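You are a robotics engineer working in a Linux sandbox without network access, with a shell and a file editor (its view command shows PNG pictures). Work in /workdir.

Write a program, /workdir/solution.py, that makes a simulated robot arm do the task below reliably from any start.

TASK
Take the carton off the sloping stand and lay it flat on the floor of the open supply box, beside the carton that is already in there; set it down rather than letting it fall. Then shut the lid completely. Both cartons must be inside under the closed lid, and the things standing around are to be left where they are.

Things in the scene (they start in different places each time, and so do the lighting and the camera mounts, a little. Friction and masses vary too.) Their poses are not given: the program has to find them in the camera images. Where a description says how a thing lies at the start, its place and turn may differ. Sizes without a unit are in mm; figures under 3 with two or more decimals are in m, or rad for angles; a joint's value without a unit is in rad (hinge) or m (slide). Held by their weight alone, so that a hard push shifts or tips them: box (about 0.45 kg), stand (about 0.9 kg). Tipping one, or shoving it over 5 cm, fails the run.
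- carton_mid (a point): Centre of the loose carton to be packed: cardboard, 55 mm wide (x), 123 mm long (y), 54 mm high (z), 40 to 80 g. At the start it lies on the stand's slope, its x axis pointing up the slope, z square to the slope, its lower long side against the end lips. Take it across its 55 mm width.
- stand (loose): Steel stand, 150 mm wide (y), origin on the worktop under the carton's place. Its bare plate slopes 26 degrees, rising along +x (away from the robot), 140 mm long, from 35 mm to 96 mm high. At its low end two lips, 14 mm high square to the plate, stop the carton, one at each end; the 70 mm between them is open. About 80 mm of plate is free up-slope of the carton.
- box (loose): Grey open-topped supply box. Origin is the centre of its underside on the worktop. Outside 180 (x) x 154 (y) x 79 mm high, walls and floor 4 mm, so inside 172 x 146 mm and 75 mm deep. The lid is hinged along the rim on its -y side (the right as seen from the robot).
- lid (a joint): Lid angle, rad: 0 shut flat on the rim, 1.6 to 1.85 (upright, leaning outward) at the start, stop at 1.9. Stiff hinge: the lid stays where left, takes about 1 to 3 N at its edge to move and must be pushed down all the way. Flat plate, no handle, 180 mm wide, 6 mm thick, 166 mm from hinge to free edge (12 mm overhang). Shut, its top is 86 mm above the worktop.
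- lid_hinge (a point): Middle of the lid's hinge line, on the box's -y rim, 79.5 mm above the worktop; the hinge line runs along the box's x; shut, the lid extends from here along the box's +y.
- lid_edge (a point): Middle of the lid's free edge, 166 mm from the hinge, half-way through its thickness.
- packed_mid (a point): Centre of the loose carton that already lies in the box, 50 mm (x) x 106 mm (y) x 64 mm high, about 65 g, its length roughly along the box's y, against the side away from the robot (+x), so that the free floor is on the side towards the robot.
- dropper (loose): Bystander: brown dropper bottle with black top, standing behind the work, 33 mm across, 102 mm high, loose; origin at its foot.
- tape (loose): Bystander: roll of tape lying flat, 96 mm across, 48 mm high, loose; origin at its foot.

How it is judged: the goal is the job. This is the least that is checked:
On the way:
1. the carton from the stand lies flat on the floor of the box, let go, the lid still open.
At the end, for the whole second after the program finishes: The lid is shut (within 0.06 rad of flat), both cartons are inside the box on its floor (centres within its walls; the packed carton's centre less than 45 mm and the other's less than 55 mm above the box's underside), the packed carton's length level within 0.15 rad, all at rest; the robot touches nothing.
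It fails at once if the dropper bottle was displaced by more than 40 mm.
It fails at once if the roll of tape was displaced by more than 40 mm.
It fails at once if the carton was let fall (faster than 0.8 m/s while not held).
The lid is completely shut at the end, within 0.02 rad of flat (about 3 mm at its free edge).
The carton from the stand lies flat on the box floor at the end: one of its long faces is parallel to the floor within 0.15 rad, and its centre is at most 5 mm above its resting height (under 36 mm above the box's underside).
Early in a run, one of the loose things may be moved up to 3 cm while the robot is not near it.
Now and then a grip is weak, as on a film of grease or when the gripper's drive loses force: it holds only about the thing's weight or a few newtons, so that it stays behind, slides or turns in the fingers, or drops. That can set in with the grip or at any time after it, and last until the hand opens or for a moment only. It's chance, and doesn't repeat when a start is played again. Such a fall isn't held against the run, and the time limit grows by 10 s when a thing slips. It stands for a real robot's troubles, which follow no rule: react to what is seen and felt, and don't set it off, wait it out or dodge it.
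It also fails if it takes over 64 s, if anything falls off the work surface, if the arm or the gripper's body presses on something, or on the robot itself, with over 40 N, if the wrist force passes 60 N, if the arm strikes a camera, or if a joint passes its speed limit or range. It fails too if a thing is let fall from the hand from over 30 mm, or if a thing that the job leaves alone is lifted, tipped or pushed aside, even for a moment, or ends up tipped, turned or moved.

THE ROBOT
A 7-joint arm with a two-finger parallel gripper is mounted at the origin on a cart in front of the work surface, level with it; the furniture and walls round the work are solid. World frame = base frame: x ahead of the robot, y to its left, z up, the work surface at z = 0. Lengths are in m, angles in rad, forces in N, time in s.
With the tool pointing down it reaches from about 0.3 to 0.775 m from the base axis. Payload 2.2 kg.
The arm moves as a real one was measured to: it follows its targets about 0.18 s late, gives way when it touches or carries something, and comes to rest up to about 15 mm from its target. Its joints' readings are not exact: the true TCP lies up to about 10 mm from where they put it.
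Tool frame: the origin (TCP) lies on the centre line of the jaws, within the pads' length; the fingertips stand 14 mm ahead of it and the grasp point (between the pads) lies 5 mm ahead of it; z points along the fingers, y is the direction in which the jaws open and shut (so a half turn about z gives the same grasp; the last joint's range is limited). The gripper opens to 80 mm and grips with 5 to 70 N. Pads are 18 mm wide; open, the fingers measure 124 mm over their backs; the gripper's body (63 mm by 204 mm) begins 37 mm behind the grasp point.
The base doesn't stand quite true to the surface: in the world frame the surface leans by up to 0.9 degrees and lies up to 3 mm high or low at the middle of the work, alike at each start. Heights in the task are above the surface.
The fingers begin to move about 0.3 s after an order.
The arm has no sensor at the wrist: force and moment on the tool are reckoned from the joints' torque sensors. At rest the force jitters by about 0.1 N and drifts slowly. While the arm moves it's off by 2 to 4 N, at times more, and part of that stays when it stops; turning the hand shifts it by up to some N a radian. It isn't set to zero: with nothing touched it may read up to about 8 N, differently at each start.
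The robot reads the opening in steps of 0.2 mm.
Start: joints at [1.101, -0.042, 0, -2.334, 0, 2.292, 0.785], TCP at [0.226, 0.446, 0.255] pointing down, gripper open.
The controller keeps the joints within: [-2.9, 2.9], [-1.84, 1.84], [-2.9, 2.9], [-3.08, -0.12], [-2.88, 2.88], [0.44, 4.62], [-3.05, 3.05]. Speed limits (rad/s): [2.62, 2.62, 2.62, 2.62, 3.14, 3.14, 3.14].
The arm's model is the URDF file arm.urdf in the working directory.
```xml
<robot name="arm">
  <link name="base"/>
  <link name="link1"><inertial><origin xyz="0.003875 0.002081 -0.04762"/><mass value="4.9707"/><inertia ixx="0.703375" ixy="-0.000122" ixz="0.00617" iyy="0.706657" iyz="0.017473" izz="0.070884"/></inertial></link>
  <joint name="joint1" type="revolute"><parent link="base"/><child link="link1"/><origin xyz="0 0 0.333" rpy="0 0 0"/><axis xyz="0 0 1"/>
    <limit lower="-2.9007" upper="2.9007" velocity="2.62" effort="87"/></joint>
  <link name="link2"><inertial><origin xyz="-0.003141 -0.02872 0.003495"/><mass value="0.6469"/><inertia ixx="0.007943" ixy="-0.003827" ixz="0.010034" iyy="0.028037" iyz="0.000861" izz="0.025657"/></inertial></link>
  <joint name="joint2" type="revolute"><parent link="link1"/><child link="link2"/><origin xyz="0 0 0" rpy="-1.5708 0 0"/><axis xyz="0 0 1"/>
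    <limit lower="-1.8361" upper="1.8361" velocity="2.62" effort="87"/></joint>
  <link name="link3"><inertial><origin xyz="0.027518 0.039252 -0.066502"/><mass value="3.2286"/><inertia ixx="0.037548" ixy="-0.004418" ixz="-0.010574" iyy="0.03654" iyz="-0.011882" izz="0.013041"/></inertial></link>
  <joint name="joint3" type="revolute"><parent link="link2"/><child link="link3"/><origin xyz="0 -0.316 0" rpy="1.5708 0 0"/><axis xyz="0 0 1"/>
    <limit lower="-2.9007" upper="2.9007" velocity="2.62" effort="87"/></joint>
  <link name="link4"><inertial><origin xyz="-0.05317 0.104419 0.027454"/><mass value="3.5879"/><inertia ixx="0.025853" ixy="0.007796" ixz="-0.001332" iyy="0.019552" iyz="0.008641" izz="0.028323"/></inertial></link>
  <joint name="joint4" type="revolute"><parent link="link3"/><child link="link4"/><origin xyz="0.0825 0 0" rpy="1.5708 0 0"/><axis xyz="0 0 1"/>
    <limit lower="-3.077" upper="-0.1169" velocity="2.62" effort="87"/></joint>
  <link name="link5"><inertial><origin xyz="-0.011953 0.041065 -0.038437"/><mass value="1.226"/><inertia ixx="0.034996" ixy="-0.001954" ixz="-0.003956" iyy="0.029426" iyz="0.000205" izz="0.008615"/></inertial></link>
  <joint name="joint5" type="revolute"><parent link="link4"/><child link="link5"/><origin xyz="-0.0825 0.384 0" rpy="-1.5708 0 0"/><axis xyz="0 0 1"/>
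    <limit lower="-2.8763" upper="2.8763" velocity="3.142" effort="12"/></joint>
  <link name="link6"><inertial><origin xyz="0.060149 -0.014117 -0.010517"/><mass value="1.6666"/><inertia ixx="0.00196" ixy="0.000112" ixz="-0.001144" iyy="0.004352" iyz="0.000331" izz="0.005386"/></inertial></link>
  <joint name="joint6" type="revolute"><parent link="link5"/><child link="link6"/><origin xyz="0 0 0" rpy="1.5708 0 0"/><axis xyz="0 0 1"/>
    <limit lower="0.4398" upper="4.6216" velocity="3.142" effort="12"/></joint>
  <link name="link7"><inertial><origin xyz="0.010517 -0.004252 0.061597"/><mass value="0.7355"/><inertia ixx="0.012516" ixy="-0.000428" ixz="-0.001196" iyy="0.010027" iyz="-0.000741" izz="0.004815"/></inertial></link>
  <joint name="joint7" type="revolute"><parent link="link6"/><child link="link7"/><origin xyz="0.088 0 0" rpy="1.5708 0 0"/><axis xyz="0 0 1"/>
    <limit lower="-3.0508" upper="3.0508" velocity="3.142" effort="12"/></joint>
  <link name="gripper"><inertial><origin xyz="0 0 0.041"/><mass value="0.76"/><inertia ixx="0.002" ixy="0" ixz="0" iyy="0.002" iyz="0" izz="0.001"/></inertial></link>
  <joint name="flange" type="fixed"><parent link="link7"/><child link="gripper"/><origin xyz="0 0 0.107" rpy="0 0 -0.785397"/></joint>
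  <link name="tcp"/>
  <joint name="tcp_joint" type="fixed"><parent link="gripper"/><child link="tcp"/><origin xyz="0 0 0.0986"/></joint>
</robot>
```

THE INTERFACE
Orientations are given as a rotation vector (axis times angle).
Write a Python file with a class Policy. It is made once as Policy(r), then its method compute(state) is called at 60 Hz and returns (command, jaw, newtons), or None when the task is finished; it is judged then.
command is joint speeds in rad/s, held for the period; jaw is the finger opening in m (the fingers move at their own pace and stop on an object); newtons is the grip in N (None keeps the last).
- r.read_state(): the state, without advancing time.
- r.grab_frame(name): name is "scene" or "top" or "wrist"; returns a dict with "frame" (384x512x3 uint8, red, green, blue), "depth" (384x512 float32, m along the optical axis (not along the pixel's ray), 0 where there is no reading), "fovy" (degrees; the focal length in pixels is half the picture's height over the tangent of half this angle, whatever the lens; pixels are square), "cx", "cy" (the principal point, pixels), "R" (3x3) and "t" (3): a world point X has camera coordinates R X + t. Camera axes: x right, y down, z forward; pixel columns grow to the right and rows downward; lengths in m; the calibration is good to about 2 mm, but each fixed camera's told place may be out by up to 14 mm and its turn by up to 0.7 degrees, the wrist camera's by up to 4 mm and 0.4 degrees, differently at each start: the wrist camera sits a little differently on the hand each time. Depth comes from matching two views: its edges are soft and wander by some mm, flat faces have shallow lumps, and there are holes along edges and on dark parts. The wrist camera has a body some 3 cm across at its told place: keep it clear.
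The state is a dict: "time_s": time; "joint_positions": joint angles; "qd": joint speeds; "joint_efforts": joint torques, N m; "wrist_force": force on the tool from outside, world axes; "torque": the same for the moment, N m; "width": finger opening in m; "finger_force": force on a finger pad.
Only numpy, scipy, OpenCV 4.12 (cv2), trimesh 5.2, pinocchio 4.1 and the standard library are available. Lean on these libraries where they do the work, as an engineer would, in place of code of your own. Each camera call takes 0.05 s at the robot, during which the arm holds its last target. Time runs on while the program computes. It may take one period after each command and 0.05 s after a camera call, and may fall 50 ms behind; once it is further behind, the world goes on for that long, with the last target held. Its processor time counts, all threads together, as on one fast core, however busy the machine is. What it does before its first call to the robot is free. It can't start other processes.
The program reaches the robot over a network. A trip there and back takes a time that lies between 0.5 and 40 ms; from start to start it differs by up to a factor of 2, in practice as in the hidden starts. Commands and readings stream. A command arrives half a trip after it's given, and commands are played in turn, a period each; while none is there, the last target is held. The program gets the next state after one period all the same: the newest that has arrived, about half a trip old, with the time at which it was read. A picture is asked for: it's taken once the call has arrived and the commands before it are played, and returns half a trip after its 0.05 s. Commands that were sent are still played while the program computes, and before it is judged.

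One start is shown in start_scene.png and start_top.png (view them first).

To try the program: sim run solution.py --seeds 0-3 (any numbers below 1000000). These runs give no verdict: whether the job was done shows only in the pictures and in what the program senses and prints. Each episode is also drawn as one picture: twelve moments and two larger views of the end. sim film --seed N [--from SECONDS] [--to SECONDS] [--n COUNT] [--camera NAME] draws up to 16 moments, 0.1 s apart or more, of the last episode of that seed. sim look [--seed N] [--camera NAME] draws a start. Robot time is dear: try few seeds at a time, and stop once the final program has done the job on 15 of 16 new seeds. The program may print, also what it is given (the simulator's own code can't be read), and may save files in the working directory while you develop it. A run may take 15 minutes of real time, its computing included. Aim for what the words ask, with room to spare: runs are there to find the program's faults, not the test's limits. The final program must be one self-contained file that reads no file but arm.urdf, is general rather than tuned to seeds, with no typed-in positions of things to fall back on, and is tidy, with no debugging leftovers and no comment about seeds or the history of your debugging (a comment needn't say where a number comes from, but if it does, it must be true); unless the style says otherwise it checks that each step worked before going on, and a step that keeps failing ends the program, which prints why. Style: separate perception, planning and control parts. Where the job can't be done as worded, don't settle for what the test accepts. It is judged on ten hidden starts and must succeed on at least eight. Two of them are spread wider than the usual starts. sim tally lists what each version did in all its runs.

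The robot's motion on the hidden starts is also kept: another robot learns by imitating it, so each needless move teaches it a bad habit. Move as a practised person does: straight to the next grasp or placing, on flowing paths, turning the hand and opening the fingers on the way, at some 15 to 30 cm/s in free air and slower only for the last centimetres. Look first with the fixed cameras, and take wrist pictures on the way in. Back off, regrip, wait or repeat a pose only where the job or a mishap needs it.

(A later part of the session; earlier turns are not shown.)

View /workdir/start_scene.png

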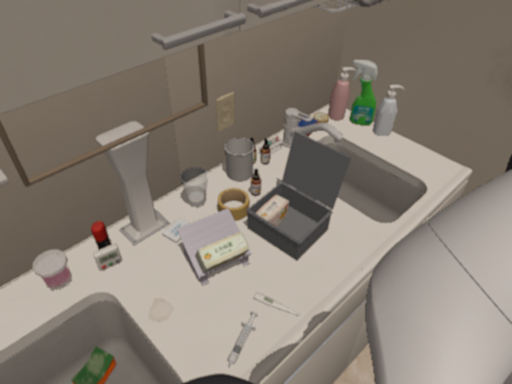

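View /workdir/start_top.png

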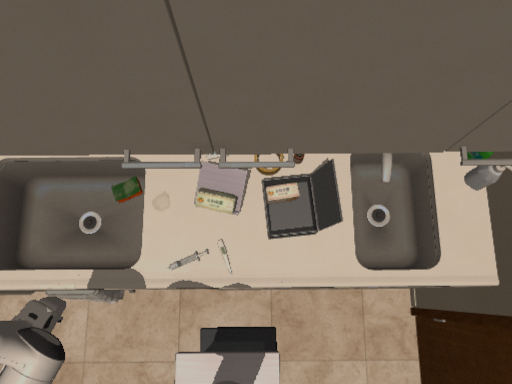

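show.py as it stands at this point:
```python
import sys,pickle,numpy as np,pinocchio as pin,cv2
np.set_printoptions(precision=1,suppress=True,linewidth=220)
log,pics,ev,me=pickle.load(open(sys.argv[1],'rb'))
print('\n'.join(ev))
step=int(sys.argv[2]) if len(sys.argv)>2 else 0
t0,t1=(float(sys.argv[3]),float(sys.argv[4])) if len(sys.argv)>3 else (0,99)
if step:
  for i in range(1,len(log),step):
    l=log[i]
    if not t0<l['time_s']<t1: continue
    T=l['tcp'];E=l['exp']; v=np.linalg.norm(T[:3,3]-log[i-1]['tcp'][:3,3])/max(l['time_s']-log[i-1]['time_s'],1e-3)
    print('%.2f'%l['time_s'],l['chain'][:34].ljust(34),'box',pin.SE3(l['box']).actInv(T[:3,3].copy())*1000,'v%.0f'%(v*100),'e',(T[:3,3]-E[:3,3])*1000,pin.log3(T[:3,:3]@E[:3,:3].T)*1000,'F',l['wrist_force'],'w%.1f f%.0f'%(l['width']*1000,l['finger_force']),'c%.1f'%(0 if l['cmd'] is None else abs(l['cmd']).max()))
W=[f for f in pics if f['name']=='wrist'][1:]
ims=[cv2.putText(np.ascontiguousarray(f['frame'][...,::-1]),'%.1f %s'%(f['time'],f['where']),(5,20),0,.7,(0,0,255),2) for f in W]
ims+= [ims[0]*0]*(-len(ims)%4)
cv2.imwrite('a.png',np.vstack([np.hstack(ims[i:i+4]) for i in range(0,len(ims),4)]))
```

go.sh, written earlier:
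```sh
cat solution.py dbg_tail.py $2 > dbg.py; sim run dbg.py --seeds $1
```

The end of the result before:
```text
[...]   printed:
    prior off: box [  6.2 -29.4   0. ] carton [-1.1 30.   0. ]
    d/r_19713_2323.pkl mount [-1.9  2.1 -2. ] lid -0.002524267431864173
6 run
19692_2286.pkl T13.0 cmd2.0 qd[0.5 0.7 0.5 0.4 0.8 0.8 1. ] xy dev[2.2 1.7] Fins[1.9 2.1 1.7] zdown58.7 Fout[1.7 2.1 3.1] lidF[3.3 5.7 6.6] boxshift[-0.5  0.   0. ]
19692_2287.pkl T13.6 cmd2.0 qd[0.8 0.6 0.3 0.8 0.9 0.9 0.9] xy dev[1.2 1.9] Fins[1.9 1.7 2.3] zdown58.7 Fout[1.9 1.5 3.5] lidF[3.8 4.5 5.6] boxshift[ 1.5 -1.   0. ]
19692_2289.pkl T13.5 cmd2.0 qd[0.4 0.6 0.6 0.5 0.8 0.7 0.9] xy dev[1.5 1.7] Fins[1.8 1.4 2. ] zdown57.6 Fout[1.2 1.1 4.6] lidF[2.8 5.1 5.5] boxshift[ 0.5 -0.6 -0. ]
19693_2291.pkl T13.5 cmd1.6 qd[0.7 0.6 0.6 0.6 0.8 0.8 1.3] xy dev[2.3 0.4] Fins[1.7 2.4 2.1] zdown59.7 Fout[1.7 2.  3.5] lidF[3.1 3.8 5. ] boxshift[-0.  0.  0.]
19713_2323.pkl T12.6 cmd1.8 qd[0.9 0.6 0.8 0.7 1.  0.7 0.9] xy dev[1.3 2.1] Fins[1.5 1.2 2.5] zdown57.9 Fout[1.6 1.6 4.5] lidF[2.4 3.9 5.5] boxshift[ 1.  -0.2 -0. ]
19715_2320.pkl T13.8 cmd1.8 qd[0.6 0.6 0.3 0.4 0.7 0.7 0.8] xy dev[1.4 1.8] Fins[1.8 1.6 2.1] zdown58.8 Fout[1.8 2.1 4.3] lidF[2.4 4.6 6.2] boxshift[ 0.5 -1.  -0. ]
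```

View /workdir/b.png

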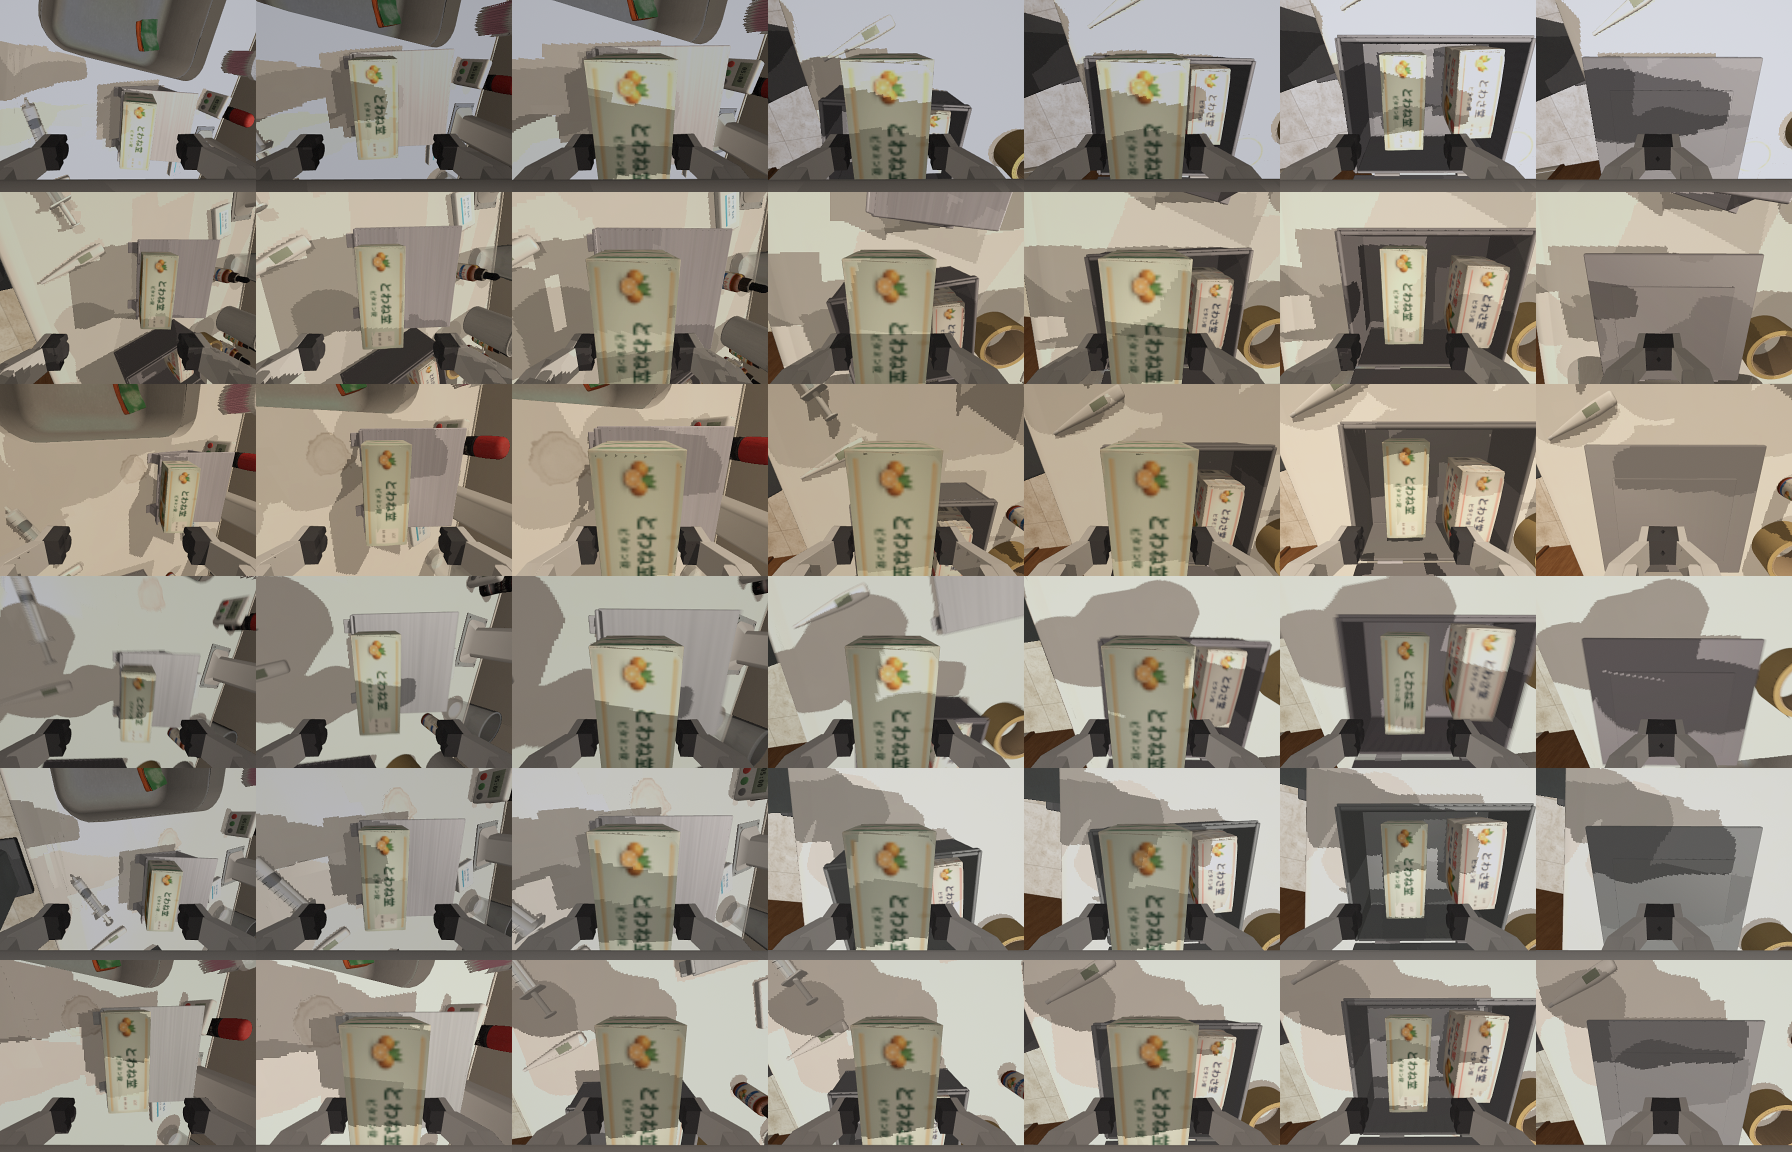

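```bash
cd /workdir; python show.py old/r_19646_2255.pkl 4 5.4 7.2 | cut -c1-200 | tail -n +15; python - <<'E'
import glob,pickle,numpy as np
for f in sorted(glob.glob('d/r_*')):
    log=pickle.load(open(f,'rb'))[0]; t=np.array([l['time_s'] for l in log]); d=np.diff(t); print([(round(t[i],1),round(d[i],2)) for i in np.flatnonzero(d>.1)])
E
sim tally | tail -4
```

View /workdir/c.png

```text
5.46 pack/lift/move/wait                box [ 90.3 278.6  99.4] v7 e [ 1.2 -0.6 -1.6] [ 0.5 -2.  -2. ] F [ 0.7 -1.5 -4.6] w55.0 f30 c0.6
5.53 pack/check_hold/check_hold/wait    box [ 88.5 278.  105.4] v11 e [ 1.3 -1.2 -2.1] [ 0.3 -4.8 -2.4] F [ 0.8 -1.7 -5.3] w55.0 f30 c0.5
5.59 pack/check_hold/check_hold/wait    box [ 86.3 277.9 114.3] v15 e [ 0.8 -1.6 -2. ] [-0.1 -5.4 -2.7] F [ 0.6 -2.5 -5.2] w55.0 f30 c0.4
5.72 pack/check_hold/check_hold/move/wa box [ 83.6 278.1 136.8] v19 e [ 0.  -0.6 -0.1] [ 0.6 -3.5 -2. ] F [ 0.3 -2.7 -4.2] w55.0 f30 c0.5
5.78 pack/check_hold/check_hold/press/m box [ 82.4 277.6 147.9] v15 e [-0.4 -0.5  3.7] [ 0.4 -2.8 -1.4] F [ 0.1 -2.5 -3.1] w55.0 f30 c1.6
5.85 pack/check_hold/check_hold/press/m box [ 81.9 277.1 154.3] v6 e [-0.3 -0.6  6.6] [-0.5 -2.  -0.4] F [ 0.3 -2.8 -3.2] w55.0 f30 c0.9
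5.92 pack/check_hold/check_hold/press/m box [ 81.7 276.9 153.5] v6 e [-0.1 -0.6  7.1] [-0.8 -0.8 -0.7] F [ 0.6 -2.7 -1.7] w55.0 f30 c0.4
5.98 pack/check_hold/check_hold/press/m box [ 81.1 277.3 145.5] v15 e [-0.5 -0.8  5. ] [-1.2  2.  -0.3] F [ 0.  -2.5 -1.4] w55.0 f30 c0.2
6.05 pack/check_hold/check_hold/press/m box [ 81.1 277.7 132.9] v20 e [-0.8 -1.   1.1] [-0.3  2.6 -1.5] F [-0.4 -2.6 -2.7] w55.0 f30 c0.2
6.12 pack/check_hold/check_hold/press/m box [ 82.  278.1 119.3] v20 e [-0.8 -1.  -3.4] [ 0.6  2.3 -2.8] F [-0.8 -1.7 -3. ] w55.0 f30 c0.1
6.18 pack/check_hold/check_hold/press/m box [ 83.7 278.7 107.7] v16 e [-0.7 -0.7 -7.2] [ 0.6  2.9 -2.8] F [-0.  -1.8 -4.4] w55.0 f30 c0.1
6.25 pack/check_hold/check_hold/let_go/ box [ 87.8 278.7 105.7] v6 e [ 1.5 -0.3 -3. ] [  2.5 -10.   -2.3] F [-3.4 -2.8  4.4] w55.2 f30 c0.6
6.32 pack/check_hold/check_hold/let_go/ box [ 89.9 278.7 106.1] v2 e [ 2.2 -0.3  1.8] [  2.9 -13.   -2.1] F [-2.3 -2.4 -0.3] w55.2 f30 c1.1
6.38 pack/check_hold/check_hold/let_go/ box [ 90.1 278.6 105.9] v0 e [ 1.7 -0.4  3.9] [  2.4 -10.5  -2.1] F [-2.5 -2.1  2.4] w55.2 f30 c0.2
6.45 pack/check_hold/check_hold/let_go/ box [ 90.  278.6 106. ] v0 e [ 1.7 -0.3  4.7] [ 2.  -9.2 -1.8] F [ 0.  -2.  -1.4] w55.2 f30 c0.1
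6.52 pack/check_hold/check_hold/let_go/ box [ 89.  278.6 105.5] v2 e [ 1.5 -0.2  3.4] [ 1.3 -6.4 -1.4] F [ 0.4 -1.9 -2.2] w55.5 f12 c0.1
6.58                                    box [ 87.2 278.7 104.2] v4 e [ 0.8 -0.1  0.9] [ 0.7 -3.3 -0.9] F [ 0.5 -2.4 -2.7] w59.2 f0 c0.0
6.65                                    box [ 85.5 278.8 102.8] v3 e [-0.1 -0.1 -1.4] [ 0.1 -0.2 -0.5] F [ 1.  -2.6 -3. ] w65.2 f0 c0.2
6.72                                    box [ 84.7 278.8 102.1] v1 e [-0.4 -0.1 -2.7] [-0.2  1.3 -0.3] F [ 0.4 -2.3 -2.8] w71.8 f0 c0.4
6.78                                    box [ 84.7 278.8 102.2] v0 e [-0.3 -0.  -3. ] [-0.3  1.6 -0.2] F [ 0.9 -2.4 -2.5] w77.6 f0 c0.1
6.85                                    box [ 85.  278.8 102.3] v1 e [-0.5 -0.1 -2.8] [-0.3  1.9 -0.2] F [ 1.  -2.5 -3. ] w79.3 f0 c0.0
6.92 pack/search/move/wait              box [ 85.9 278.7 103.1] v2 e [-0.2 -0.1 -1.9] [ 0.1  1.1 -0.9] F [ 0.4 -2.3 -3. ] w79.8 f0 c0.2
6.98 pack/search/wait                   box [ 87.1 278.5 104.1] v2 e [ 0.4 -0.1 -0.8] [ 0.5 -0.3 -1.6] F [ 0.4 -1.8 -3. ] w80.0 f0 c0.8
7.05 pack/search/wait                   box [ 87.7 278.5 104.7] v1 e [ 0.8 -0.1 -0.3] [ 0.7 -1.1 -1.7] F [ 0.3 -1.7 -3.3] w80.0 f0 c0.7
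7.12 pack/search/wait                   box [ 87.8 278.5 105.8] v3 e [ 1.7  0.  -0.5] [ 0.8 -2.6 -1.3] F [ 0.4 -2.1 -4.2] w80.0 f0 c0.8
7.18 pack/search/wait                   box [ 86.5 278.4 109. ] v7 e [ 2.6 -0.  -0.7] [ 0.8 -5.4 -0.6] F [ 1.1 -1.8 -4.9] w80.0 f0 c0.7
[(np.float64(0.0), np.float64(0.27))]
[(np.float64(0.0), np.float64(0.31))]
[(np.float64(0.0), np.float64(0.34)), (np.float64(6.5), np.float64(0.22))]
[(np.float64(0.0), np.float64(0.32))]
[(np.float64(0.0), np.float64(0.12))]
[(np.float64(0.0), np.float64(0.12))]
version 7, dbg.py: 8 runs, on seeds 14-21; peak wrist force 13 N, highest fall 78 mm, largest shift of a thing to be left alone 0 mm
version 8, dbg.py: 1 runs, on seeds 22; peak wrist force 15 N, highest fall 0 mm, largest shift of a thing to be left alone 6 mm
version 9, dbg.py: 6 runs, on seeds 23-28; peak wrist force 13 N, highest fall 0 mm, largest shift of a thing to be left alone 0 mm
The program as it stands hasn't run.
```

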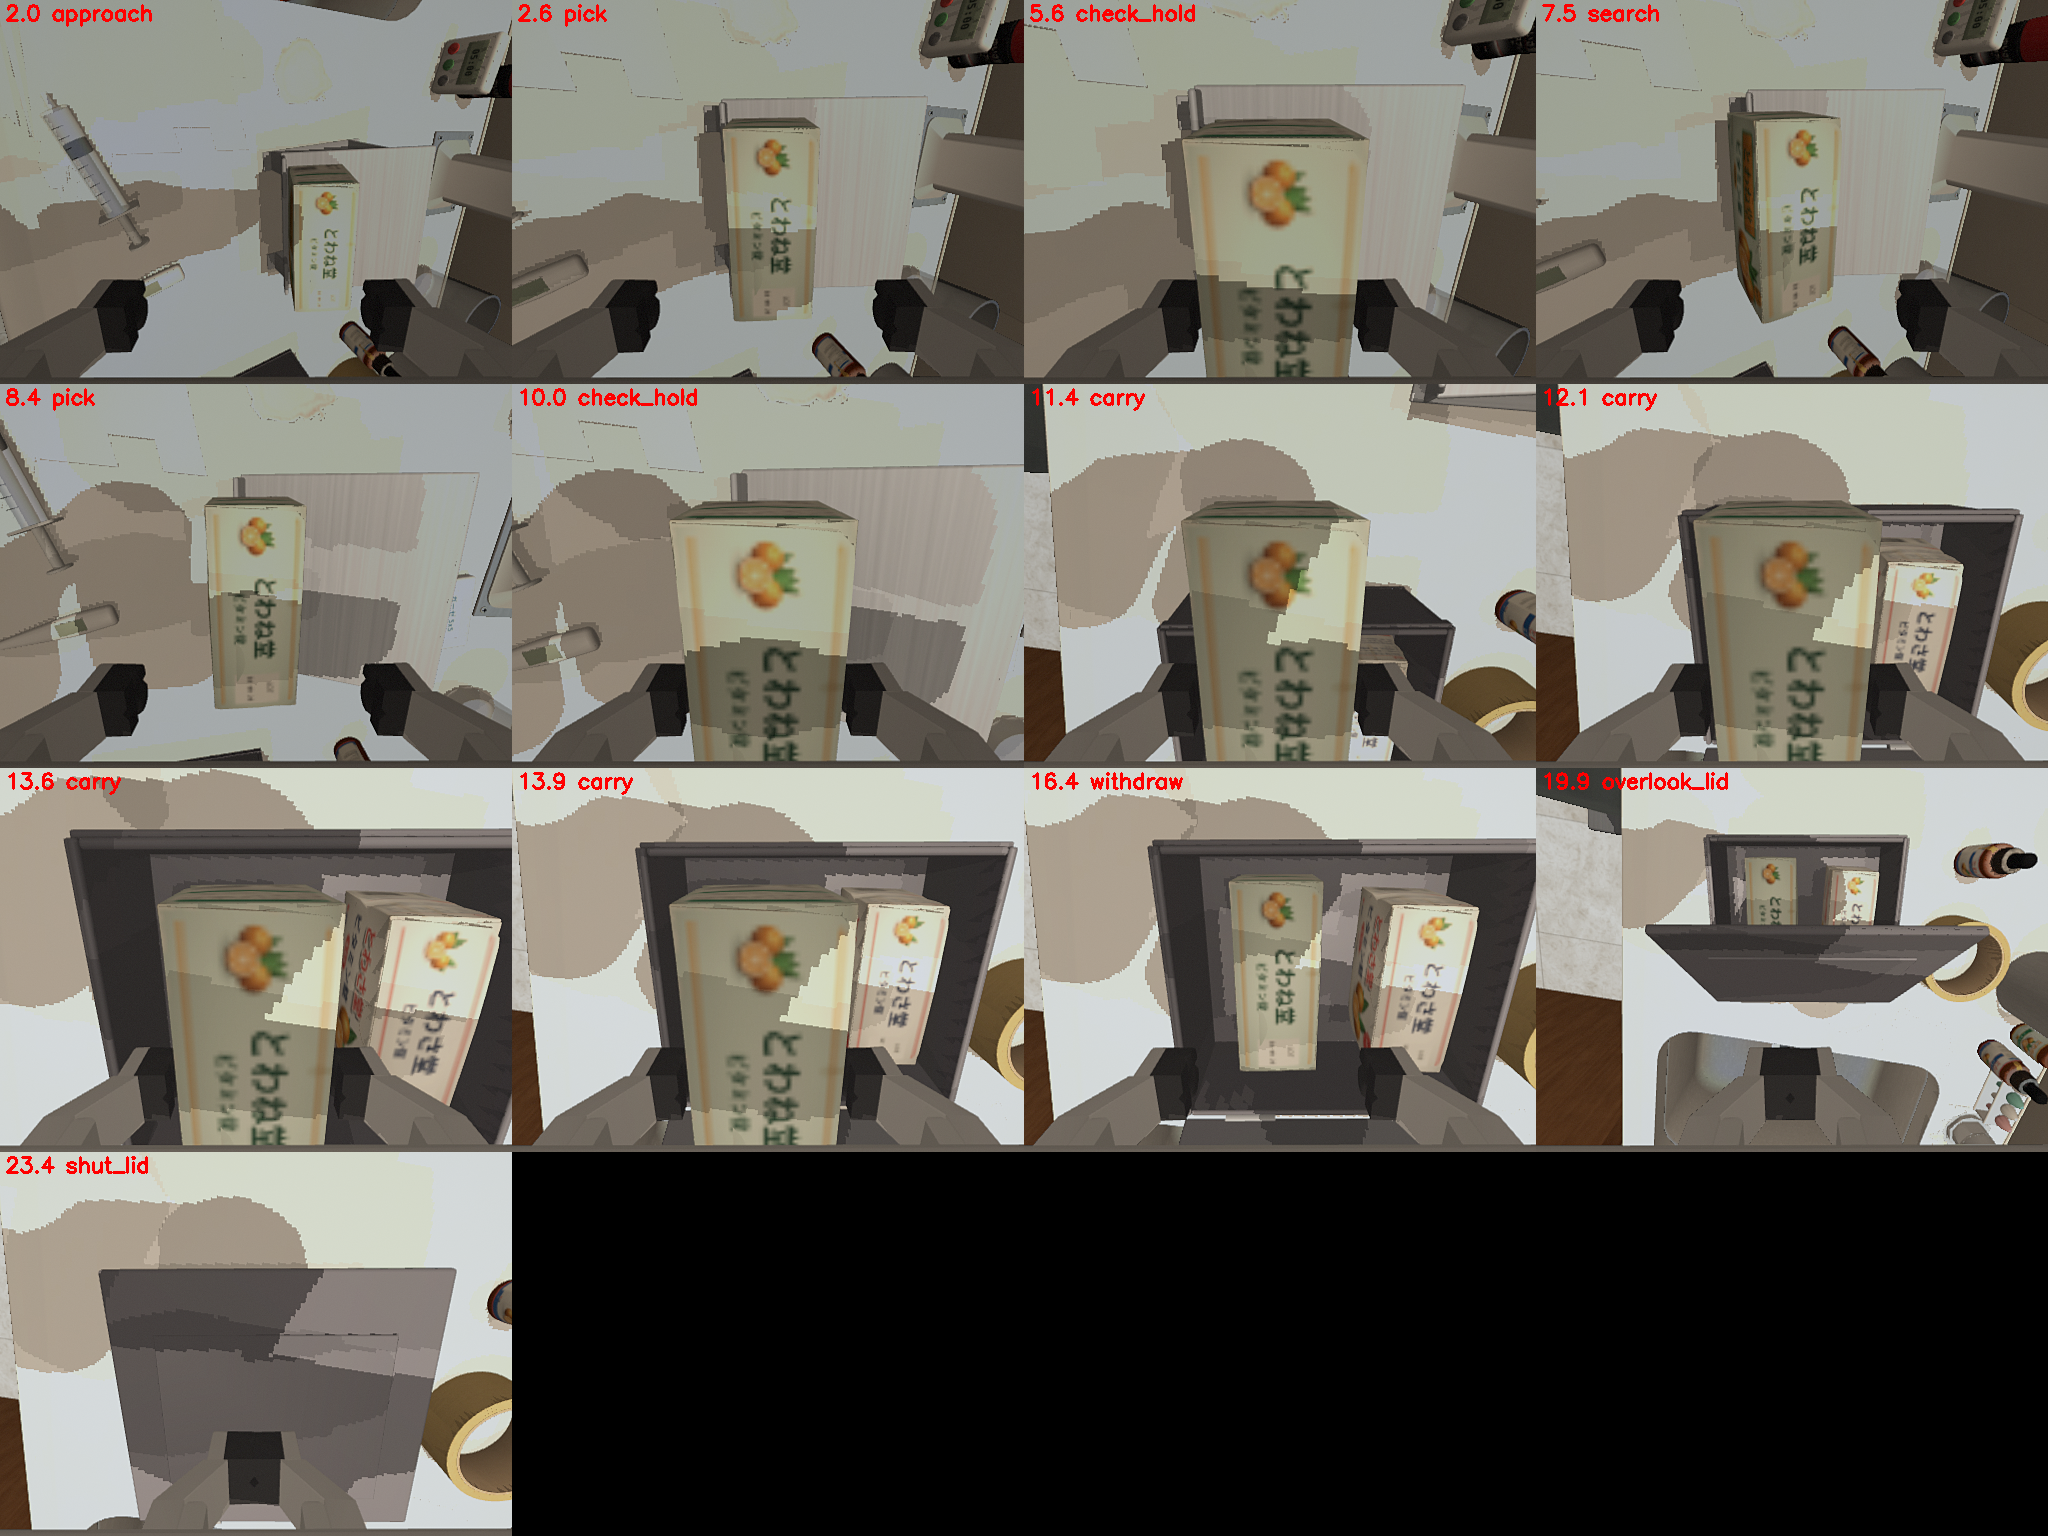

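```bash
cd /workdir && cat -n solution.py | sed -n 1,560p
```

```bash
cd /workdir && cat -n solution.py | sed -n 560,1200p
```

```bash
cd /workdir && cat inj3.py go.sh dbg_tail.py; sim tally
```

```text
     1	"""Move a carton from a sloping stand into a supply box, then shut the lid.
     2	
     3	Perception turns depth pictures into poses, planning turns poses into hand waypoints,
     4	control makes the arm follow them, and Policy runs and checks the steps of the job.
     5	Poses are pinocchio SE3 objects in the base frame; units are m, rad, N and s.
     6	"""
     7	import itertools
     8	from collections import deque
     9	
    10	import cv2
    11	import numpy as np
    12	import pinocchio as pin
    13	
    14	cv2.setNumThreads(1)
    15	
    16	DT = 1 / 60
    17	
    18	# Cartons: origin at the centre, x across, y along, z up.
    19	CARTON = np.array([0.055, 0.123, 0.055])    # taken as square in section, since any long face may be up
    20	PACKED = np.array([0.050, 0.106, 0.064])
    21	FACE_INSET = np.array([0.006, 0.004])       # a carton's flat face is this much smaller than its outline
    22	STAND_SLOPE = np.radians(26)
    23	STAND_HEIGHT = 0.074                        # of the carton's centre as it rests against the lips
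    24	
    25	# Box: origin at the centre of its underside, hinge on the -y rim.
    26	BOX_HALF = np.array([0.090, 0.077])
    27	WALL = 0.004
    28	RIM = 0.079
    29	HINGE = np.array([0.0, -0.077, 0.0795])
    30	LID_LENGTH = 0.166
    31	LID_BACK = 0.0065           # from the hinge line to the lid's outer face
    32	
    33	# Hand, in the tool frame.
    34	JAW_OPEN = 0.080
    35	FINGERTIP = 0.014
    36	PAD_CENTRE = 0.005
    37	PAD_HEEL = -0.0055          # the pad's rear face
    38	PAD_HALF_WIDTH = 0.009
    39	FINGER_THICKNESS = 0.022
    40	BODY_FRONT = -0.032
    41	HAND_DOWN = np.array([[0.0, 1, 0], [1, 0, 0], [0, 0, -1]])   # jaws along x, camera on the +y side
    42	
    43	
    44	class Mishap(Exception):
    45	    """A step went wrong in a way that another try may mend."""
    46	
    47	
    48	class Failure(Exception):
    49	    """The job cannot be carried on."""
    50	
    51	
    52	def pose(position=(0, 0, 0), turn=(0, 0, 0)):
    53	    return pin.SE3(pin.exp3(np.array(turn, float)), np.array(position, float))
    54	
    55	
    56	def hand_down(position):
    57	    return pin.SE3(HAND_DOWN, np.array(position, float))
    58	
    59	
    60	def to_local(frame, points):
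    61	    return (points - frame.translation) @ frame.rotation
    62	
    63	
    64	def to_world(frame, points):
    65	    return points @ frame.rotation.T + frame.translation
    66	
    67	
    68	def heading(frame):
    69	    return np.arctan2(frame.rotation[1, 0], frame.rotation[0, 0])
    70	
    71	
    72	def inside(frame, half_size, points):
    73	    return (np.abs(to_local(frame, points)) < half_size).all(axis=-1)
    74	
    75	
    76	def plane_frame(origin, normal):
    77	    """The frame at origin whose z is normal, turned as little as possible."""
    78	    rotation = pin.Quaternion.FromTwoVectors(np.array([0.0, 0, 1]), np.array(normal, float))
    79	    return pin.SE3(rotation.matrix(), np.array(origin, float))
    80	
    81	
    82	def carton_symmetries(carton):
    83	    return [carton * pose(turn=(0, quarter * np.pi / 2, 0)) * pose(turn=(0, 0, half * np.pi))
    84	            for quarter in range(4) for half in range(2)]
    85	
    86	
    87	def lid_frame(box, angle):
    88	    """Origin on the hinge, y towards the free edge, z out of the outer face."""
    89	    return box * pose(HINGE, (angle, 0, 0))
    90	
    91	
    92	# ----------------------------------------------------------------------------------------
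    93	# Perception
    94	# ----------------------------------------------------------------------------------------
    95	
    96	class View:
    97	    """A depth picture as a grid of world points with normals."""
    98	
    99	    def __init__(self, frame, stride, tolerance, shift=(0, 0, 0)):
   100	        self.tolerance = tolerance          # how far a flat face's points stray from it
   101	        self.depth = cv2.medianBlur(frame["depth"], 3)
   102	        rows, cols = self.depth.shape
   103	        focal = rows / 2 / np.tan(np.radians(frame["fovy"]) / 2)
   104	        self.intrinsics = np.array([[focal, 0, frame["cx"]], [0, focal, frame["cy"]], [0, 0, 1]])
   105	        rotation = np.array(frame["R"], float).T
   106	        self.camera = pin.SE3(rotation, np.array(shift) - rotation @ frame["t"])
   107	        self.ray_x = ((np.arange(cols) - frame["cx"]) / focal).astype(np.float32)[None, :]
   108	        self.ray_y = ((np.arange(rows) - frame["cy"]) / focal).astype(np.float32)[:, None]
   109	
   110	        depth = self.depth[::stride, ::stride]
   111	        seen = np.dstack([self.ray_x[:, ::stride] * depth, self.ray_y[::stride] * depth, depth])
   112	        self.points = to_world(self.camera, seen)
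   113	        step = cv2.morphologyEx(self.depth, cv2.MORPH_GRADIENT, np.ones((3, 3), np.uint8))
   114	        self.valid = (depth > 0) & (step[::stride, ::stride] < 16 * depth / focal)
   115	
   116	        normals = np.cross(cv2.Sobel(self.points, -1, 0, 1), cv2.Sobel(self.points, -1, 1, 0))
   117	        self.normals = normals / (np.linalg.norm(normals, axis=2, keepdims=True) + 1e-12)
   118	        agreement = np.linalg.norm(cv2.blur(self.normals, (3, 3)), axis=2)
   119	        self.flat = self.valid & (agreement > 0.975)
   120	
   121	    def without(self, frame, half_size):
   122	        """The valid points away from a cuboid and from the blur round its outline."""
   123	        hidden = inside(frame, half_size, self.points).astype(np.uint8)
   124	        return self.valid & (cv2.dilate(hidden, np.ones((5, 5), np.uint8)) == 0)
   125	
   126	    def evidence(self, plane, tolerance):
   127	        """Two images: the pixels that lie on a plane, and those seen through it."""
   128	        local = plane.actInv(self.camera)
   129	        a, b, c = local.rotation[2].astype(np.float32)
   130	        height = self.depth * (a * self.ray_x + (b * self.ray_y + c)) + np.float32(local.translation[2])
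   131	        on = (np.abs(height) < tolerance) & (self.depth > 0)
   132	        return on.astype(np.uint8), (height <= -tolerance).astype(np.uint8)
   133	
   134	    def rectify(self, image, plane, cells, cell):
   135	        """Resample an image on a grid (columns along x, rows along y) centred on a plane."""
   136	        local = self.camera.actInv(plane)
   137	        steps = local.rotation[:, :2] * cell
   138	        corner = local.translation - steps @ (np.array(cells) - 1) / 2
   139	        homography = self.intrinsics @ np.column_stack([steps, corner])
   140	        return cv2.warpPerspective(image, homography, cells,
   141	                                   flags=cv2.INTER_NEAREST | cv2.WARP_INVERSE_MAP)
   142	
   143	
   144	def fixed_view(frame):
   145	    return View(frame, stride=2, tolerance=0.005)
   146	
   147	
   148	def wrist_view(frame, shift):
   149	    return View(frame, stride=4, tolerance=0.0025, shift=shift)
   150	
   151	
   152	def within_reach(points):
   153	    return (points[..., 0] > 0.25) & (np.hypot(points[..., 0], points[..., 1]) < 0.82)
   154	
   155	
   156	def wrist_mount_error(frame, tcp, width):
   157	    """Where the finger pads are, less where the wrist camera sees them (tool frame)."""
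   158	    view = View(frame, stride=2, tolerance=0.0025)
   159	    x, y, z = to_local(tcp, view.points[view.valid]).T
   160	    normals = view.normals[view.valid] @ tcp.rotation
   161	    outward = np.abs(y) - width / 2
   162	    near = (np.abs(x) < 0.015) & (z > -0.012) & (z < 0.008) & (np.abs(outward - 0.004) < 0.011)
   163	    heel = near & (normals[:, 2] < -0.8) & (z < 0)
   164	    flank = near & (normals[:, 0] > 0.8) & (x > 0.003)
   165	    faces = [near & (side * y > 0) & (side * normals[:, 1] < -0.8) & (outward < 0.006) for side in (1, -1)]
   166	    if min(part.sum() for part in (heel, flank, *faces)) < 10:
   167	        return np.zeros(3)
   168	    return np.array([PAD_HALF_WIDTH - np.median(x[flank]),
   169	                     -(np.median(y[faces[0]]) + np.median(y[faces[1]])) / 2,
   170	                     PAD_HEEL - np.median(z[heel])])
   171	
   172	
   173	def find_worktop(view, box=None):
   174	    """The worktop's frame. The floor of the box, if its pose is given, counts as well."""
   175	    points = view.points[view.flat & (view.normals[..., 2] > 0.95)]
   176	    points = points[(np.abs(points[:, 2]) < 0.035) & within_reach(points)]
   177	    if len(points) < 100:
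   178	        return None
   179	    points = points[::1 + len(points) // 2000]
   180	    if box is not None:
   181	        points[inside(box, (*BOX_HALF, RIM), points), 2] -= WALL
   182	    terms = np.column_stack([points[:, :2], np.ones(len(points))])
   183	    plane = np.array([0, 0, np.median(points[:, 2])])
   184	    for scale in view.tolerance * np.array([6, 3, 2, 1, 1, 1]):
   185	        weight = np.clip(1 - ((terms @ plane - points[:, 2]) / scale) ** 2, 0, None)
   186	        plane = np.linalg.lstsq(terms * weight[:, None], points[:, 2] * weight, rcond=None)[0]
   187	    return plane_frame((0, 0, plane[2]), (-plane[0], -plane[1], 1))
   188	
   189	
   190	def match_rectangle(view, plane, size, tolerance, slack, swing):
   191	    """Fit a rectangular face within slack and swing of a frame; return (score, frame).
   192	
   193	    Pixels on the plane count for it inside the outline and against it just outside, pixels
   194	    seen through the plane count against it, and hidden parts count for nothing.
   195	    """
   196	    on, through = view.evidence(plane, tolerance)
   197	    labels = on + 2 * through
   198	
   199	    def best_place(frame, cell, slack):
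   200	        core = np.round(size / cell / 2 - 0.5).astype(int) * 2 + 1
   201	        gap, border = (core + 2 * round(width / cell) for width in (0.004, 0.010))
   202	        play = round(slack / cell)
   203	        grid = view.rectify(labels, frame, tuple(map(int, border + 2 * play)), cell)
   204	        hit, miss = (grid == 1).astype(np.float32), (grid == 2).astype(np.float32)
   205	
   206	        def total(image, window):
   207	            sums = cv2.boxFilter(image, -1, tuple(map(int, window)), normalize=False)
   208	            col, row = border // 2
   209	            return sums[row:row + 2 * play + 1, col:col + 2 * play + 1]
   210	
   211	        score = (total(hit - miss, core) / core.prod()
   212	                 - 1.5 * (total(hit, border) - total(hit, gap)) / (border.prod() - gap.prod()))
   213	        row, col = (np.argwhere(score > score.max() - 0.002).mean(axis=0) - play) * cell
   214	        return score.max(), frame * pose((col, row, 0))
   215	
   216	    coarse = [best_place(plane * pose(turn=(0, 0, angle)), 0.002, slack)
   217	              for angle in np.arange(-swing, swing + 0.01, 0.06)]
   218	    frame = max(coarse, key=lambda match: match[0])[1]
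   219	    angles = np.linspace(-0.045, 0.045, 5)
   220	    scores = np.array([best_place(frame * pose(turn=(0, 0, angle)), 0.001, 0.004)[0] for angle in angles])
   221	    weights = np.exp((scores - scores.max()) / 0.01)
   222	    return best_place(frame * pose(turn=(0, 0, angles @ weights / weights.sum())), 0.001, 0.004)
   223	
   224	
   225	def flat_patches(view, allowed):
   226	    """Yield the flat patches among the allowed points, broadest first, as (frame, points)."""
   227	    left = allowed & view.flat
   228	    if not left.any():
   229	        return
   230	    col, row, cols, rows = cv2.boundingRect(left.astype(np.uint8))
   231	    left, points, normals = (a[row:row + rows, col:col + cols] for a in (left, view.points, view.normals))
   232	    for _ in range(12):
   233	        room = cv2.distanceTransform(np.pad(left, 1).astype(np.uint8), cv2.DIST_L1, 3)[1:-1, 1:-1]
   234	        seed = np.unravel_index(room.argmax(), room.shape)
   235	        if room[seed] < 2:
   236	            return
   237	        centre, normal = points[seed], normals[seed]
   238	        for _ in range(3):
   239	            level = np.abs(points @ normal - centre @ normal) < view.tolerance
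   240	            member = left & level & (normals @ normal > 0.9)
   241	            member[seed] = True
   242	            parts = cv2.connectedComponents(member.astype(np.uint8))[1]
   243	            patch = parts == parts[seed]
   244	            if patch.sum() < 20:
   245	                break
   246	            centre = points[patch].mean(axis=0)
   247	            normal = np.linalg.eigh(np.cov(points[patch].T))[1][:, 0]
   248	            normal *= np.sign(normal @ (view.camera.translation - centre))
   249	        else:
   250	            yield plane_frame(centre, normal), points[patch]
   251	        left = left & (cv2.dilate(patch.astype(np.uint8), np.ones((3, 3), np.uint8)) == 0)
   252	
   253	
   254	def lies_on(upper, lower):
   255	    """Whether one flat patch is the top of a carton that lies on another."""
   256	    relative = lower.actInv(upper)
   257	    return (relative.rotation[2, 2] > 0.98 and abs(relative.translation[2] - CARTON[2]) < 0.01
   258	            and np.hypot(*relative.translation[:2]) < 0.13)
   259	
   260	
   261	def find_carton(view, allowed, like):
   262	    """The loose carton's pose from any of its long faces, or None; its axes named as in like."""
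   263	    best_score, best = 0.45, None
   264	    patches = list(flat_patches(view, allowed))
   265	    for plane, points in patches:
   266	        if any(lies_on(other, plane) for other, _ in patches):
   267	            continue
   268	        outline = to_local(plane, points)[:, :2].astype(np.float32)
   269	        centre, (across, along), degrees = cv2.minAreaRect(outline)
   270	        if across > along:
   271	            across, along, degrees = along, across, degrees + 90
   272	        if not (0.022 < across < CARTON[0] and 0.05 < along < CARTON[1]):
   273	            continue
   274	        guess = plane * pose((*centre, 0), (0, 0, np.radians(degrees)))
   275	        score, face = match_rectangle(view, guess, CARTON[:2] - FACE_INSET, view.tolerance,
   276	                                      slack=(CARTON[1] - along) / 2 + 0.008, swing=0.12)
   277	        if score > best_score:
   278	            best_score, best = score, face * pose((0, 0, -CARTON[2] / 2))
   279	    if best is None:
   280	        return None
   281	    return max(carton_symmetries(best), key=lambda frame: np.trace(like.actInv(frame).rotation))
   282	
   283	
   284	def find_held_carton(view, tcp):
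   285	    """The carton's pose in the tool frame, or None. The pads leave it only to slide and to pitch."""
   286	    between_fingers = view.valid & inside(tcp, (0.095, CARTON[0] / 3, 0.05), view.points)
   287	    for plane, points in flat_patches(view, between_fingers):
   288	        top = tcp.actInv(plane)
   289	        normal = top.rotation[:, 2]
   290	        if len(points) < 300 or normal[2] > -0.6:
   291	            continue
   292	        pitch = np.arctan2(-normal[0], -normal[2])
< truncated lines 293-296 >
...        return face * pose((0, end - (CARTON[1] - FACE_INSET[1]) / 2, -CARTON[2] / 2))
   297	    return None
   298	
   299	
   300	def match_plan(layers, guess, slack, swing):
   301	    """The (x, y, yaw) within slack and swing of a guess at which a plan-view pattern fits best.
   302	
   303	    Each layer is (points, areas). An area (weight, centre, half size) scores the grid cells
   304	    within it that hold any of the layer's points.
   305	    """
   306	    cell = 0.004
   307	    play = round(slack / cell)
   308	    half = play + max(round(max(np.abs(centre) + size) / cell) + 1
   309	                      for _, areas in layers for _, centre, size in areas)
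   310	    matches = []
   311	    for yaw in heading(guess) + np.arange(-swing, swing + 0.01, 0.06):
   312	        turn = pose(turn=(0, 0, yaw)).rotation[:2, :2]
   313	        score = np.zeros((2 * play + 1, 2 * play + 1), np.float32)
   314	        for points, areas in layers:
   315	            index = np.round((points[:, :2] - guess.translation[:2]) @ turn / cell).astype(int)
   316	            index = index[(np.abs(index) <= half).all(axis=1)] + half
   317	            plan = np.zeros((2 * half + 1, 2 * half + 1), np.float32)
   318	            plan[index[:, 0], index[:, 1]] = 1
   319	            for weight, centre, size in areas:
   320	                rows, cols = (2 * int(extent / cell) + 1 for extent in size)
   321	                row, col = (half - play + round(offset / cell) for offset in centre)
   322	                sums = cv2.boxFilter(plan, -1, (cols, rows), normalize=False)
   323	                score += weight * sums[row:row + len(score), col:col + len(score)]
   324	        offset = (np.array(np.unravel_index(score.argmax(), score.shape)) - play) * cell
   325	        matches.append((score.max(), *(guess.translation[:2] + turn @ offset), yaw))
   326	    return np.array(max(matches)[1:])
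   327	
   328	
   329	def find_carton_on_stand(view, allowed, worktop, guess, slack, swing):
   330	    """A rough pose of the carton from the heights of its sloping top and of the plate, or None."""
   331	    points = to_local(worktop, view.points[allowed & (view.normals[..., 2] > 0.7)])
   332	
   333	    def between(low, high):
   334	        return points[(points[:, 2] > low) & (points[:, 2] <= high)]
   335	
   336	    # Each band of height cuts strips from the two slopes, placed here from the carton's centre.
   337	    carton_strip, plate_half = (0.013, CARTON[1] / 2), 0.075
   338	    x, y, yaw = match_plan([
   339	        (between(0.098, 0.120), [(3, (0, 0), carton_strip), (-1, (0, 0), (0.04, 0.09))]),
   340	        (between(0.086, 0.098), [(1, (-0.024, 0), carton_strip), (1, (0.098, 0), (0.010, plate_half))]),
   341	        (between(0.066, 0.086), [(1, (0.066, 0), (0.021, plate_half))]),
   342	    ], worktop.actInv(guess), slack, swing)
   343	    carton = pose((x, y, STAND_HEIGHT), (0, 0, yaw)) * pose(turn=(0, -STAND_SLOPE, 0))
   344	    on_top = inside(carton * pose((0, 0, CARTON[2] / 2)), (*CARTON[:2] / 2, 0.008), points)
   345	    return worktop * carton if on_top.sum() > 50 else None
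   346	
   347	
   348	def find_box(view, allowed, worktop, guess, slack, swing):
   349	    """The open box's pose from its walls, the foot of its lid and the carton in it, or None."""
   350	    points = to_local(worktop, view.points[allowed])
   351	    z = points[:, 2]
   352	    facing_up = (view.flat & (view.normals[..., 2] > 0.8))[allowed]
   353	    walls = points[(z > 0.015) & (z < RIM + 0.005) & (~facing_up | (z > RIM - 0.005))]
   354	    lid = points[(z > RIM + 0.012) & (z < RIM + 0.045)]
   355	    carton_top = points[facing_up & (np.abs(z - WALL - PACKED[2]) < 0.006)]
   356	    place = match_plan([
   357	        (walls, [(-1, (0, 0), BOX_HALF - 0.008), (1.3, (0, 0), BOX_HALF + 0.004),
   358	                 (-0.3, (0, 0), BOX_HALF + 0.025)]),
   359	        (lid, [(0.7, (0, HINGE[1] - 0.004), (BOX_HALF[0], 0.009))]),
   360	        (carton_top, [(0.6, (0, 0), BOX_HALF), (-0.5, (0, 0), BOX_HALF + 0.025)]),
   361	    ], worktop.actInv(guess), slack, swing)
   362	    place = refine_box(walls, worktop.actInv(view.camera.translation), place)
   363	    return None if place is None else worktop * pose((*place[:2], 0), (0, 0, place[2]))
   364	
   365	
   366	def refine_box(points, eye, place):
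   367	    """Least-squares (x, y, yaw) from wall points; None unless walls of both directions show."""
   368	    midline = BOX_HALF - WALL / 2
   369	    rows, likely_yaw = np.arange(len(points)), place[2]
   370	    for scale in (0.010, 0.008, 0.006, 0.005, 0.005):
   371	        frame = pose((*place[:2], 0), (0, 0, place[2]))
   372	        local = to_local(frame, points)
   373	        axis = (np.abs(local[:, :2]) - midline).argmax(axis=1)
   374	        across, along = local[rows, axis], local[rows, 1 - axis]
   375	        wall = np.sign(across) * midline[axis]
   376	        wall += np.sign(to_local(frame, eye)[axis] - wall) * WALL / 2 * (local[:, 2] < RIM - 0.003)
   377	        weight = np.clip(1 - ((across - wall) / scale) ** 2, 0, None)
   378	        support = np.bincount(axis, weight, 2)
   379	        if support.min() < 15:
   380	            return None
   381	        weight /= np.sqrt(support[axis])
   382	        slopes = np.column_stack([axis == 0, axis == 1, np.where(axis == 0, -along, along)])
   383	        stiffness = 0.003                   # keeps the yaw when only short bits of wall show
   384	        step = np.linalg.lstsq(np.vstack([slopes * weight[:, None], (0, 0, stiffness)]),
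   385	                               np.append((across - wall) * weight, stiffness * (likely_yaw - place[2])),
   386	                               rcond=None)[0]
   387	        place = place + np.append(frame.rotation[:2, :2] @ step[:2], step[2])
   388	    return place
   389	
   390	
   391	def packed_by_wall():
   392	    """The middle of the search for the packed carton: just off the far wall, in the box frame."""
   393	    return pose((BOX_HALF[0] - WALL - PACKED[0] / 2 - 0.012, 0, WALL + PACKED[2] / 2))
   394	
   395	
   396	def find_packed(view, box):
   397	    """The packed carton's pose in the box frame, or None."""
   398	    to_top = pose((0, 0, PACKED[2] / 2))
   399	    score, top = match_rectangle(view, box * packed_by_wall() * to_top,
   400	                                 PACKED[:2] - FACE_INSET, tolerance=0.0055, slack=0.03, swing=0.18)
   401	    packed = box.actInv(top) * to_top.inverse()
   402	    within_walls = (np.abs(packed.translation[:2]) < BOX_HALF - PACKED[:2] / 2).all()
   403	    return packed if score > 0.2 and within_walls else None
   404	
   405	
   406	def lid_angle(view, allowed, box):
   407	    """The lid's angle from whichever of its faces shows, or None."""
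   408	    chosen = allowed & view.flat
   409	    x, y, z = (to_local(box, view.points[chosen]) - HINGE).T
   410	    normals = view.normals[chosen] @ box.rotation
   411	    radius, angle = np.hypot(y, z), np.arctan2(z, y)
   412	    outward = normals[:, 2] * np.cos(angle) - normals[:, 1] * np.sin(angle)
   413	    on_lid = ((np.abs(x) < BOX_HALF[0]) & (radius > 0.05) & (radius < LID_LENGTH)
   414	              & (angle > 0) & (angle < 2.1) & (np.abs(outward) > 0.9))
   415	    inner = on_lid & (outward < 0)
   416	    outer = on_lid & (outward > 0) & (radius > 0.138)       # beyond the raised label
   417	    if max(inner.sum(), outer.sum()) < 40:
   418	        return None
   419	    if inner.sum() > outer.sum():
   420	        return np.median(angle[inner])
   421	    return np.median(angle[outer] - np.arcsin(LID_BACK / radius[outer]))
   422	
   423	
   424	class Scene:
   425	    """What is known of the things, kept up to date from pictures."""
   426	
   427	    def __init__(self):
   428	        self.carton = None
   429	        self.box = None
   430	        self.packed = packed_by_wall()      # in the box frame
   431	        self.lid = None
   432	
   433	    def survey(self, view):
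   434	        """Find everything in a fixed camera's view; tell whether that worked."""
   435	        worktop = find_worktop(view)
   436	        if worktop is None:
   437	            return False
   438	        height = to_local(worktop, view.points)[..., 2]
   439	        allowed = view.valid & within_reach(view.points) & (height > 0.01) & (height < 0.3)
   440	        middle = pose(np.median(view.points[allowed], axis=0))
   441	        box = find_box(view, allowed, worktop, middle, slack=0.36, swing=0.72)
   442	        if box is None:
   443	            return False
   444	        packed, self.lid = find_packed(view, box), lid_angle(view, allowed, box)
   445	        allowed &= ~inside(box, (*BOX_HALF + 0.01, 0.3), view.points)
   446	        carton = find_carton_on_stand(view, allowed, worktop, middle, slack=0.36, swing=0.72)
   447	        if carton is None or self.lid is None:
   448	            return False
   449	        # A fixed camera's height and tilt are less sure than the worktop's, so level by the latter.
   450	        self.box, self.carton = worktop.actInv(box), worktop.actInv(carton)
   451	        if packed is not None:
   452	            self.packed = packed
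   453	        return True
   454	
   455	    def update_box(self, view, allowed, slack):
   456	        """Correct the box's pose from a wrist view; tell whether it was seen."""
   457	        worktop = find_worktop(view, self.box)
   458	        if worktop is None:
   459	            return False
   460	        box = find_box(view, allowed, worktop, self.box, slack, swing=0.18 if slack > 0.02 else 0.0)
   461	        if box is None:
   462	            return False
   463	        self.box = box
   464	        return True
   465	
   466	    def update_packed(self, view):
   467	        packed = find_packed(view, self.box)
   468	        if packed is not None:
   469	            self.packed = packed
   470	
   471	    def update_lid(self, view, allowed):
   472	        """Measure the lid against the worktop in the same view; tell whether both were seen."""
   473	        worktop = find_worktop(view, self.box)
   474	        if worktop is None:
   475	            return False
   476	        box = worktop.actInv(self.box)
   477	        angle = lid_angle(view, allowed, worktop * pose((*box.translation[:2], 0), (0, 0, heading(box))))
   478	        if angle is not None:
   479	            self.lid = angle
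   480	        return angle is not None
   481	
   482	    def update_carton(self, view, allowed, radius):
   483	        """Look for the loose carton within radius of its last place; tell whether it was seen."""
   484	        allowed = allowed & within_reach(view.points) & inside(self.carton, radius, view.points)
   485	        allowed &= view.points[..., 2] > 0.025
   486	        allowed &= ~inside(self.box * self.packed, PACKED / 2 + 0.004, view.points)
   487	        carton = find_carton(view, allowed, self.carton)
   488	        if carton is not None:
   489	            self.carton = carton
   490	        return carton is not None
   491	
   492	    def carton_is_packed(self):
   493	        carton = self.box.actInv(self.carton)
   494	        level = np.abs(carton.rotation[2, [0, 2]]).max() > np.cos(0.11)
   495	        return (level and carton.translation[2] < WALL + CARTON[2] / 2 + 0.004
   496	                and (np.abs(carton.translation[:2]) < BOX_HALF - CARTON[0] / 2).all())
   497	
   498	
   499	# ----------------------------------------------------------------------------------------
   500	# Planning
   501	# ----------------------------------------------------------------------------------------
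   502	
   503	FAST, BRISK, EASY, STEADY, CREEP = 0.28, 0.21, 0.16, 0.12, 0.03     # speeds of the hand
   504	PAD_SINK = 0.0105           # the pads' centre below the carton's top; deeper, the hand would meet the rim
   505	LID_PUSH_X = -0.01          # where the lid is pushed: along the hinge from its middle
   506	LID_PRESS_RADIUS = 0.120    # and, at the last, out from the hinge
   507	
   508	
   509	def backed_off(tcp, distance):
   510	    return tcp * pose((0, 0, -distance))
   511	
   512	
   513	def raised(tcp, height):
   514	    return pose((0, 0, height)) * tcp
   515	
   516	
   517	def plan_approach(start, carton):
   518	    """Waypoints that curve from start into the line of the grasp, ending where the carton is in view."""
   519	    over = carton * hand_down((0, 0, CARTON[2] / 2))
   520	    back = over.actInv(start.translation) * (1, 1, 0)
   521	    back /= np.linalg.norm(back)
   522	    return [backed_off(over, height) * pose(aside * back)
   523	            for height, aside in ((0.145, 0.07), (0.125, 0.025), (0.100, 0.0))]
   524	
   525	
   526	def plan_search(box, carton, grasp):
   527	    """Poses from which the wrist camera overlooks where the carton was, all clear of the lid."""
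   528	    x, y, _ = box.actInv(carton.translation)
   529	    views = [box * hand_down((x, max(y + aside, 0.01), height))
   530	             for height, aside in ((0.21, 0.04), (0.27, 0.11), (0.27, -0.05))]
   531	    if grasp is not None and np.linalg.norm((carton.translation - grasp.translation)[:2]) < 0.06:
   532	        views.insert(0, backed_off(grasp, 0.10))
   533	    return views
   534	
   535	
   536	def box_outline(box, angle):
   537	    """Points along the rim and over the lid, which a picture may show only in part."""
   538	    x, y = (grid.ravel() for grid in np.meshgrid(np.linspace(-1, 1, 31), np.linspace(-1, 1, 31)))
   539	    rim = np.column_stack([x * (BOX_HALF[0] - WALL / 2), y * (BOX_HALF[1] - WALL / 2), np.full_like(x, RIM)])
   540	    lid = np.column_stack([x * BOX_HALF[0], (y + 1) * LID_LENGTH / 2, np.zeros_like(x)])
   541	    return np.vstack([to_world(box, rim[np.maximum(abs(x), abs(y)) == 1]),
   542	                      to_world(lid_frame(box, angle), lid)])
   543	
   544	
   545	def hand_hits(tcp, opening, obstacles):
   546	    """How many obstacle points the hand sweeps through as it advances along its fingers to tcp."""
   547	    x, y, z = to_local(tcp, obstacles).T
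   548	    outward = np.abs(y) - opening / 2
   549	    finger = (np.abs(x) < 0.012) & (outward > 0) & (z < FINGERTIP + 0.002) & (
   550	        outward < np.interp(z, (-0.023, FINGERTIP), (FINGER_THICKNESS, 0.013)))
   551	    body = (np.abs(x) < 0.035) & (np.abs(y) < 0.105) & (z < BODY_FRONT + 0.003)
   552	    camera = (x > 0) & (x < 0.092) & (np.abs(y) < 0.025) & (z < -0.058)
   553	    wrist = (np.hypot(x, y) < 0.055) & (z < -0.09)
   554	    return np.count_nonzero(finger | body | camera | wrist)
   555	
   556	
   557	def plan_grasp(carton, obstacles):
   558	    """The plainest free grasp across the carton, as (tcp in the carton frame, opening), or None."""
   559	    obstacles = obstacles[inside(carton, 0.3, obstacles) & ~inside(carton, CARTON / 2 + 0.004, obstacles)]
   560	    options = []
```

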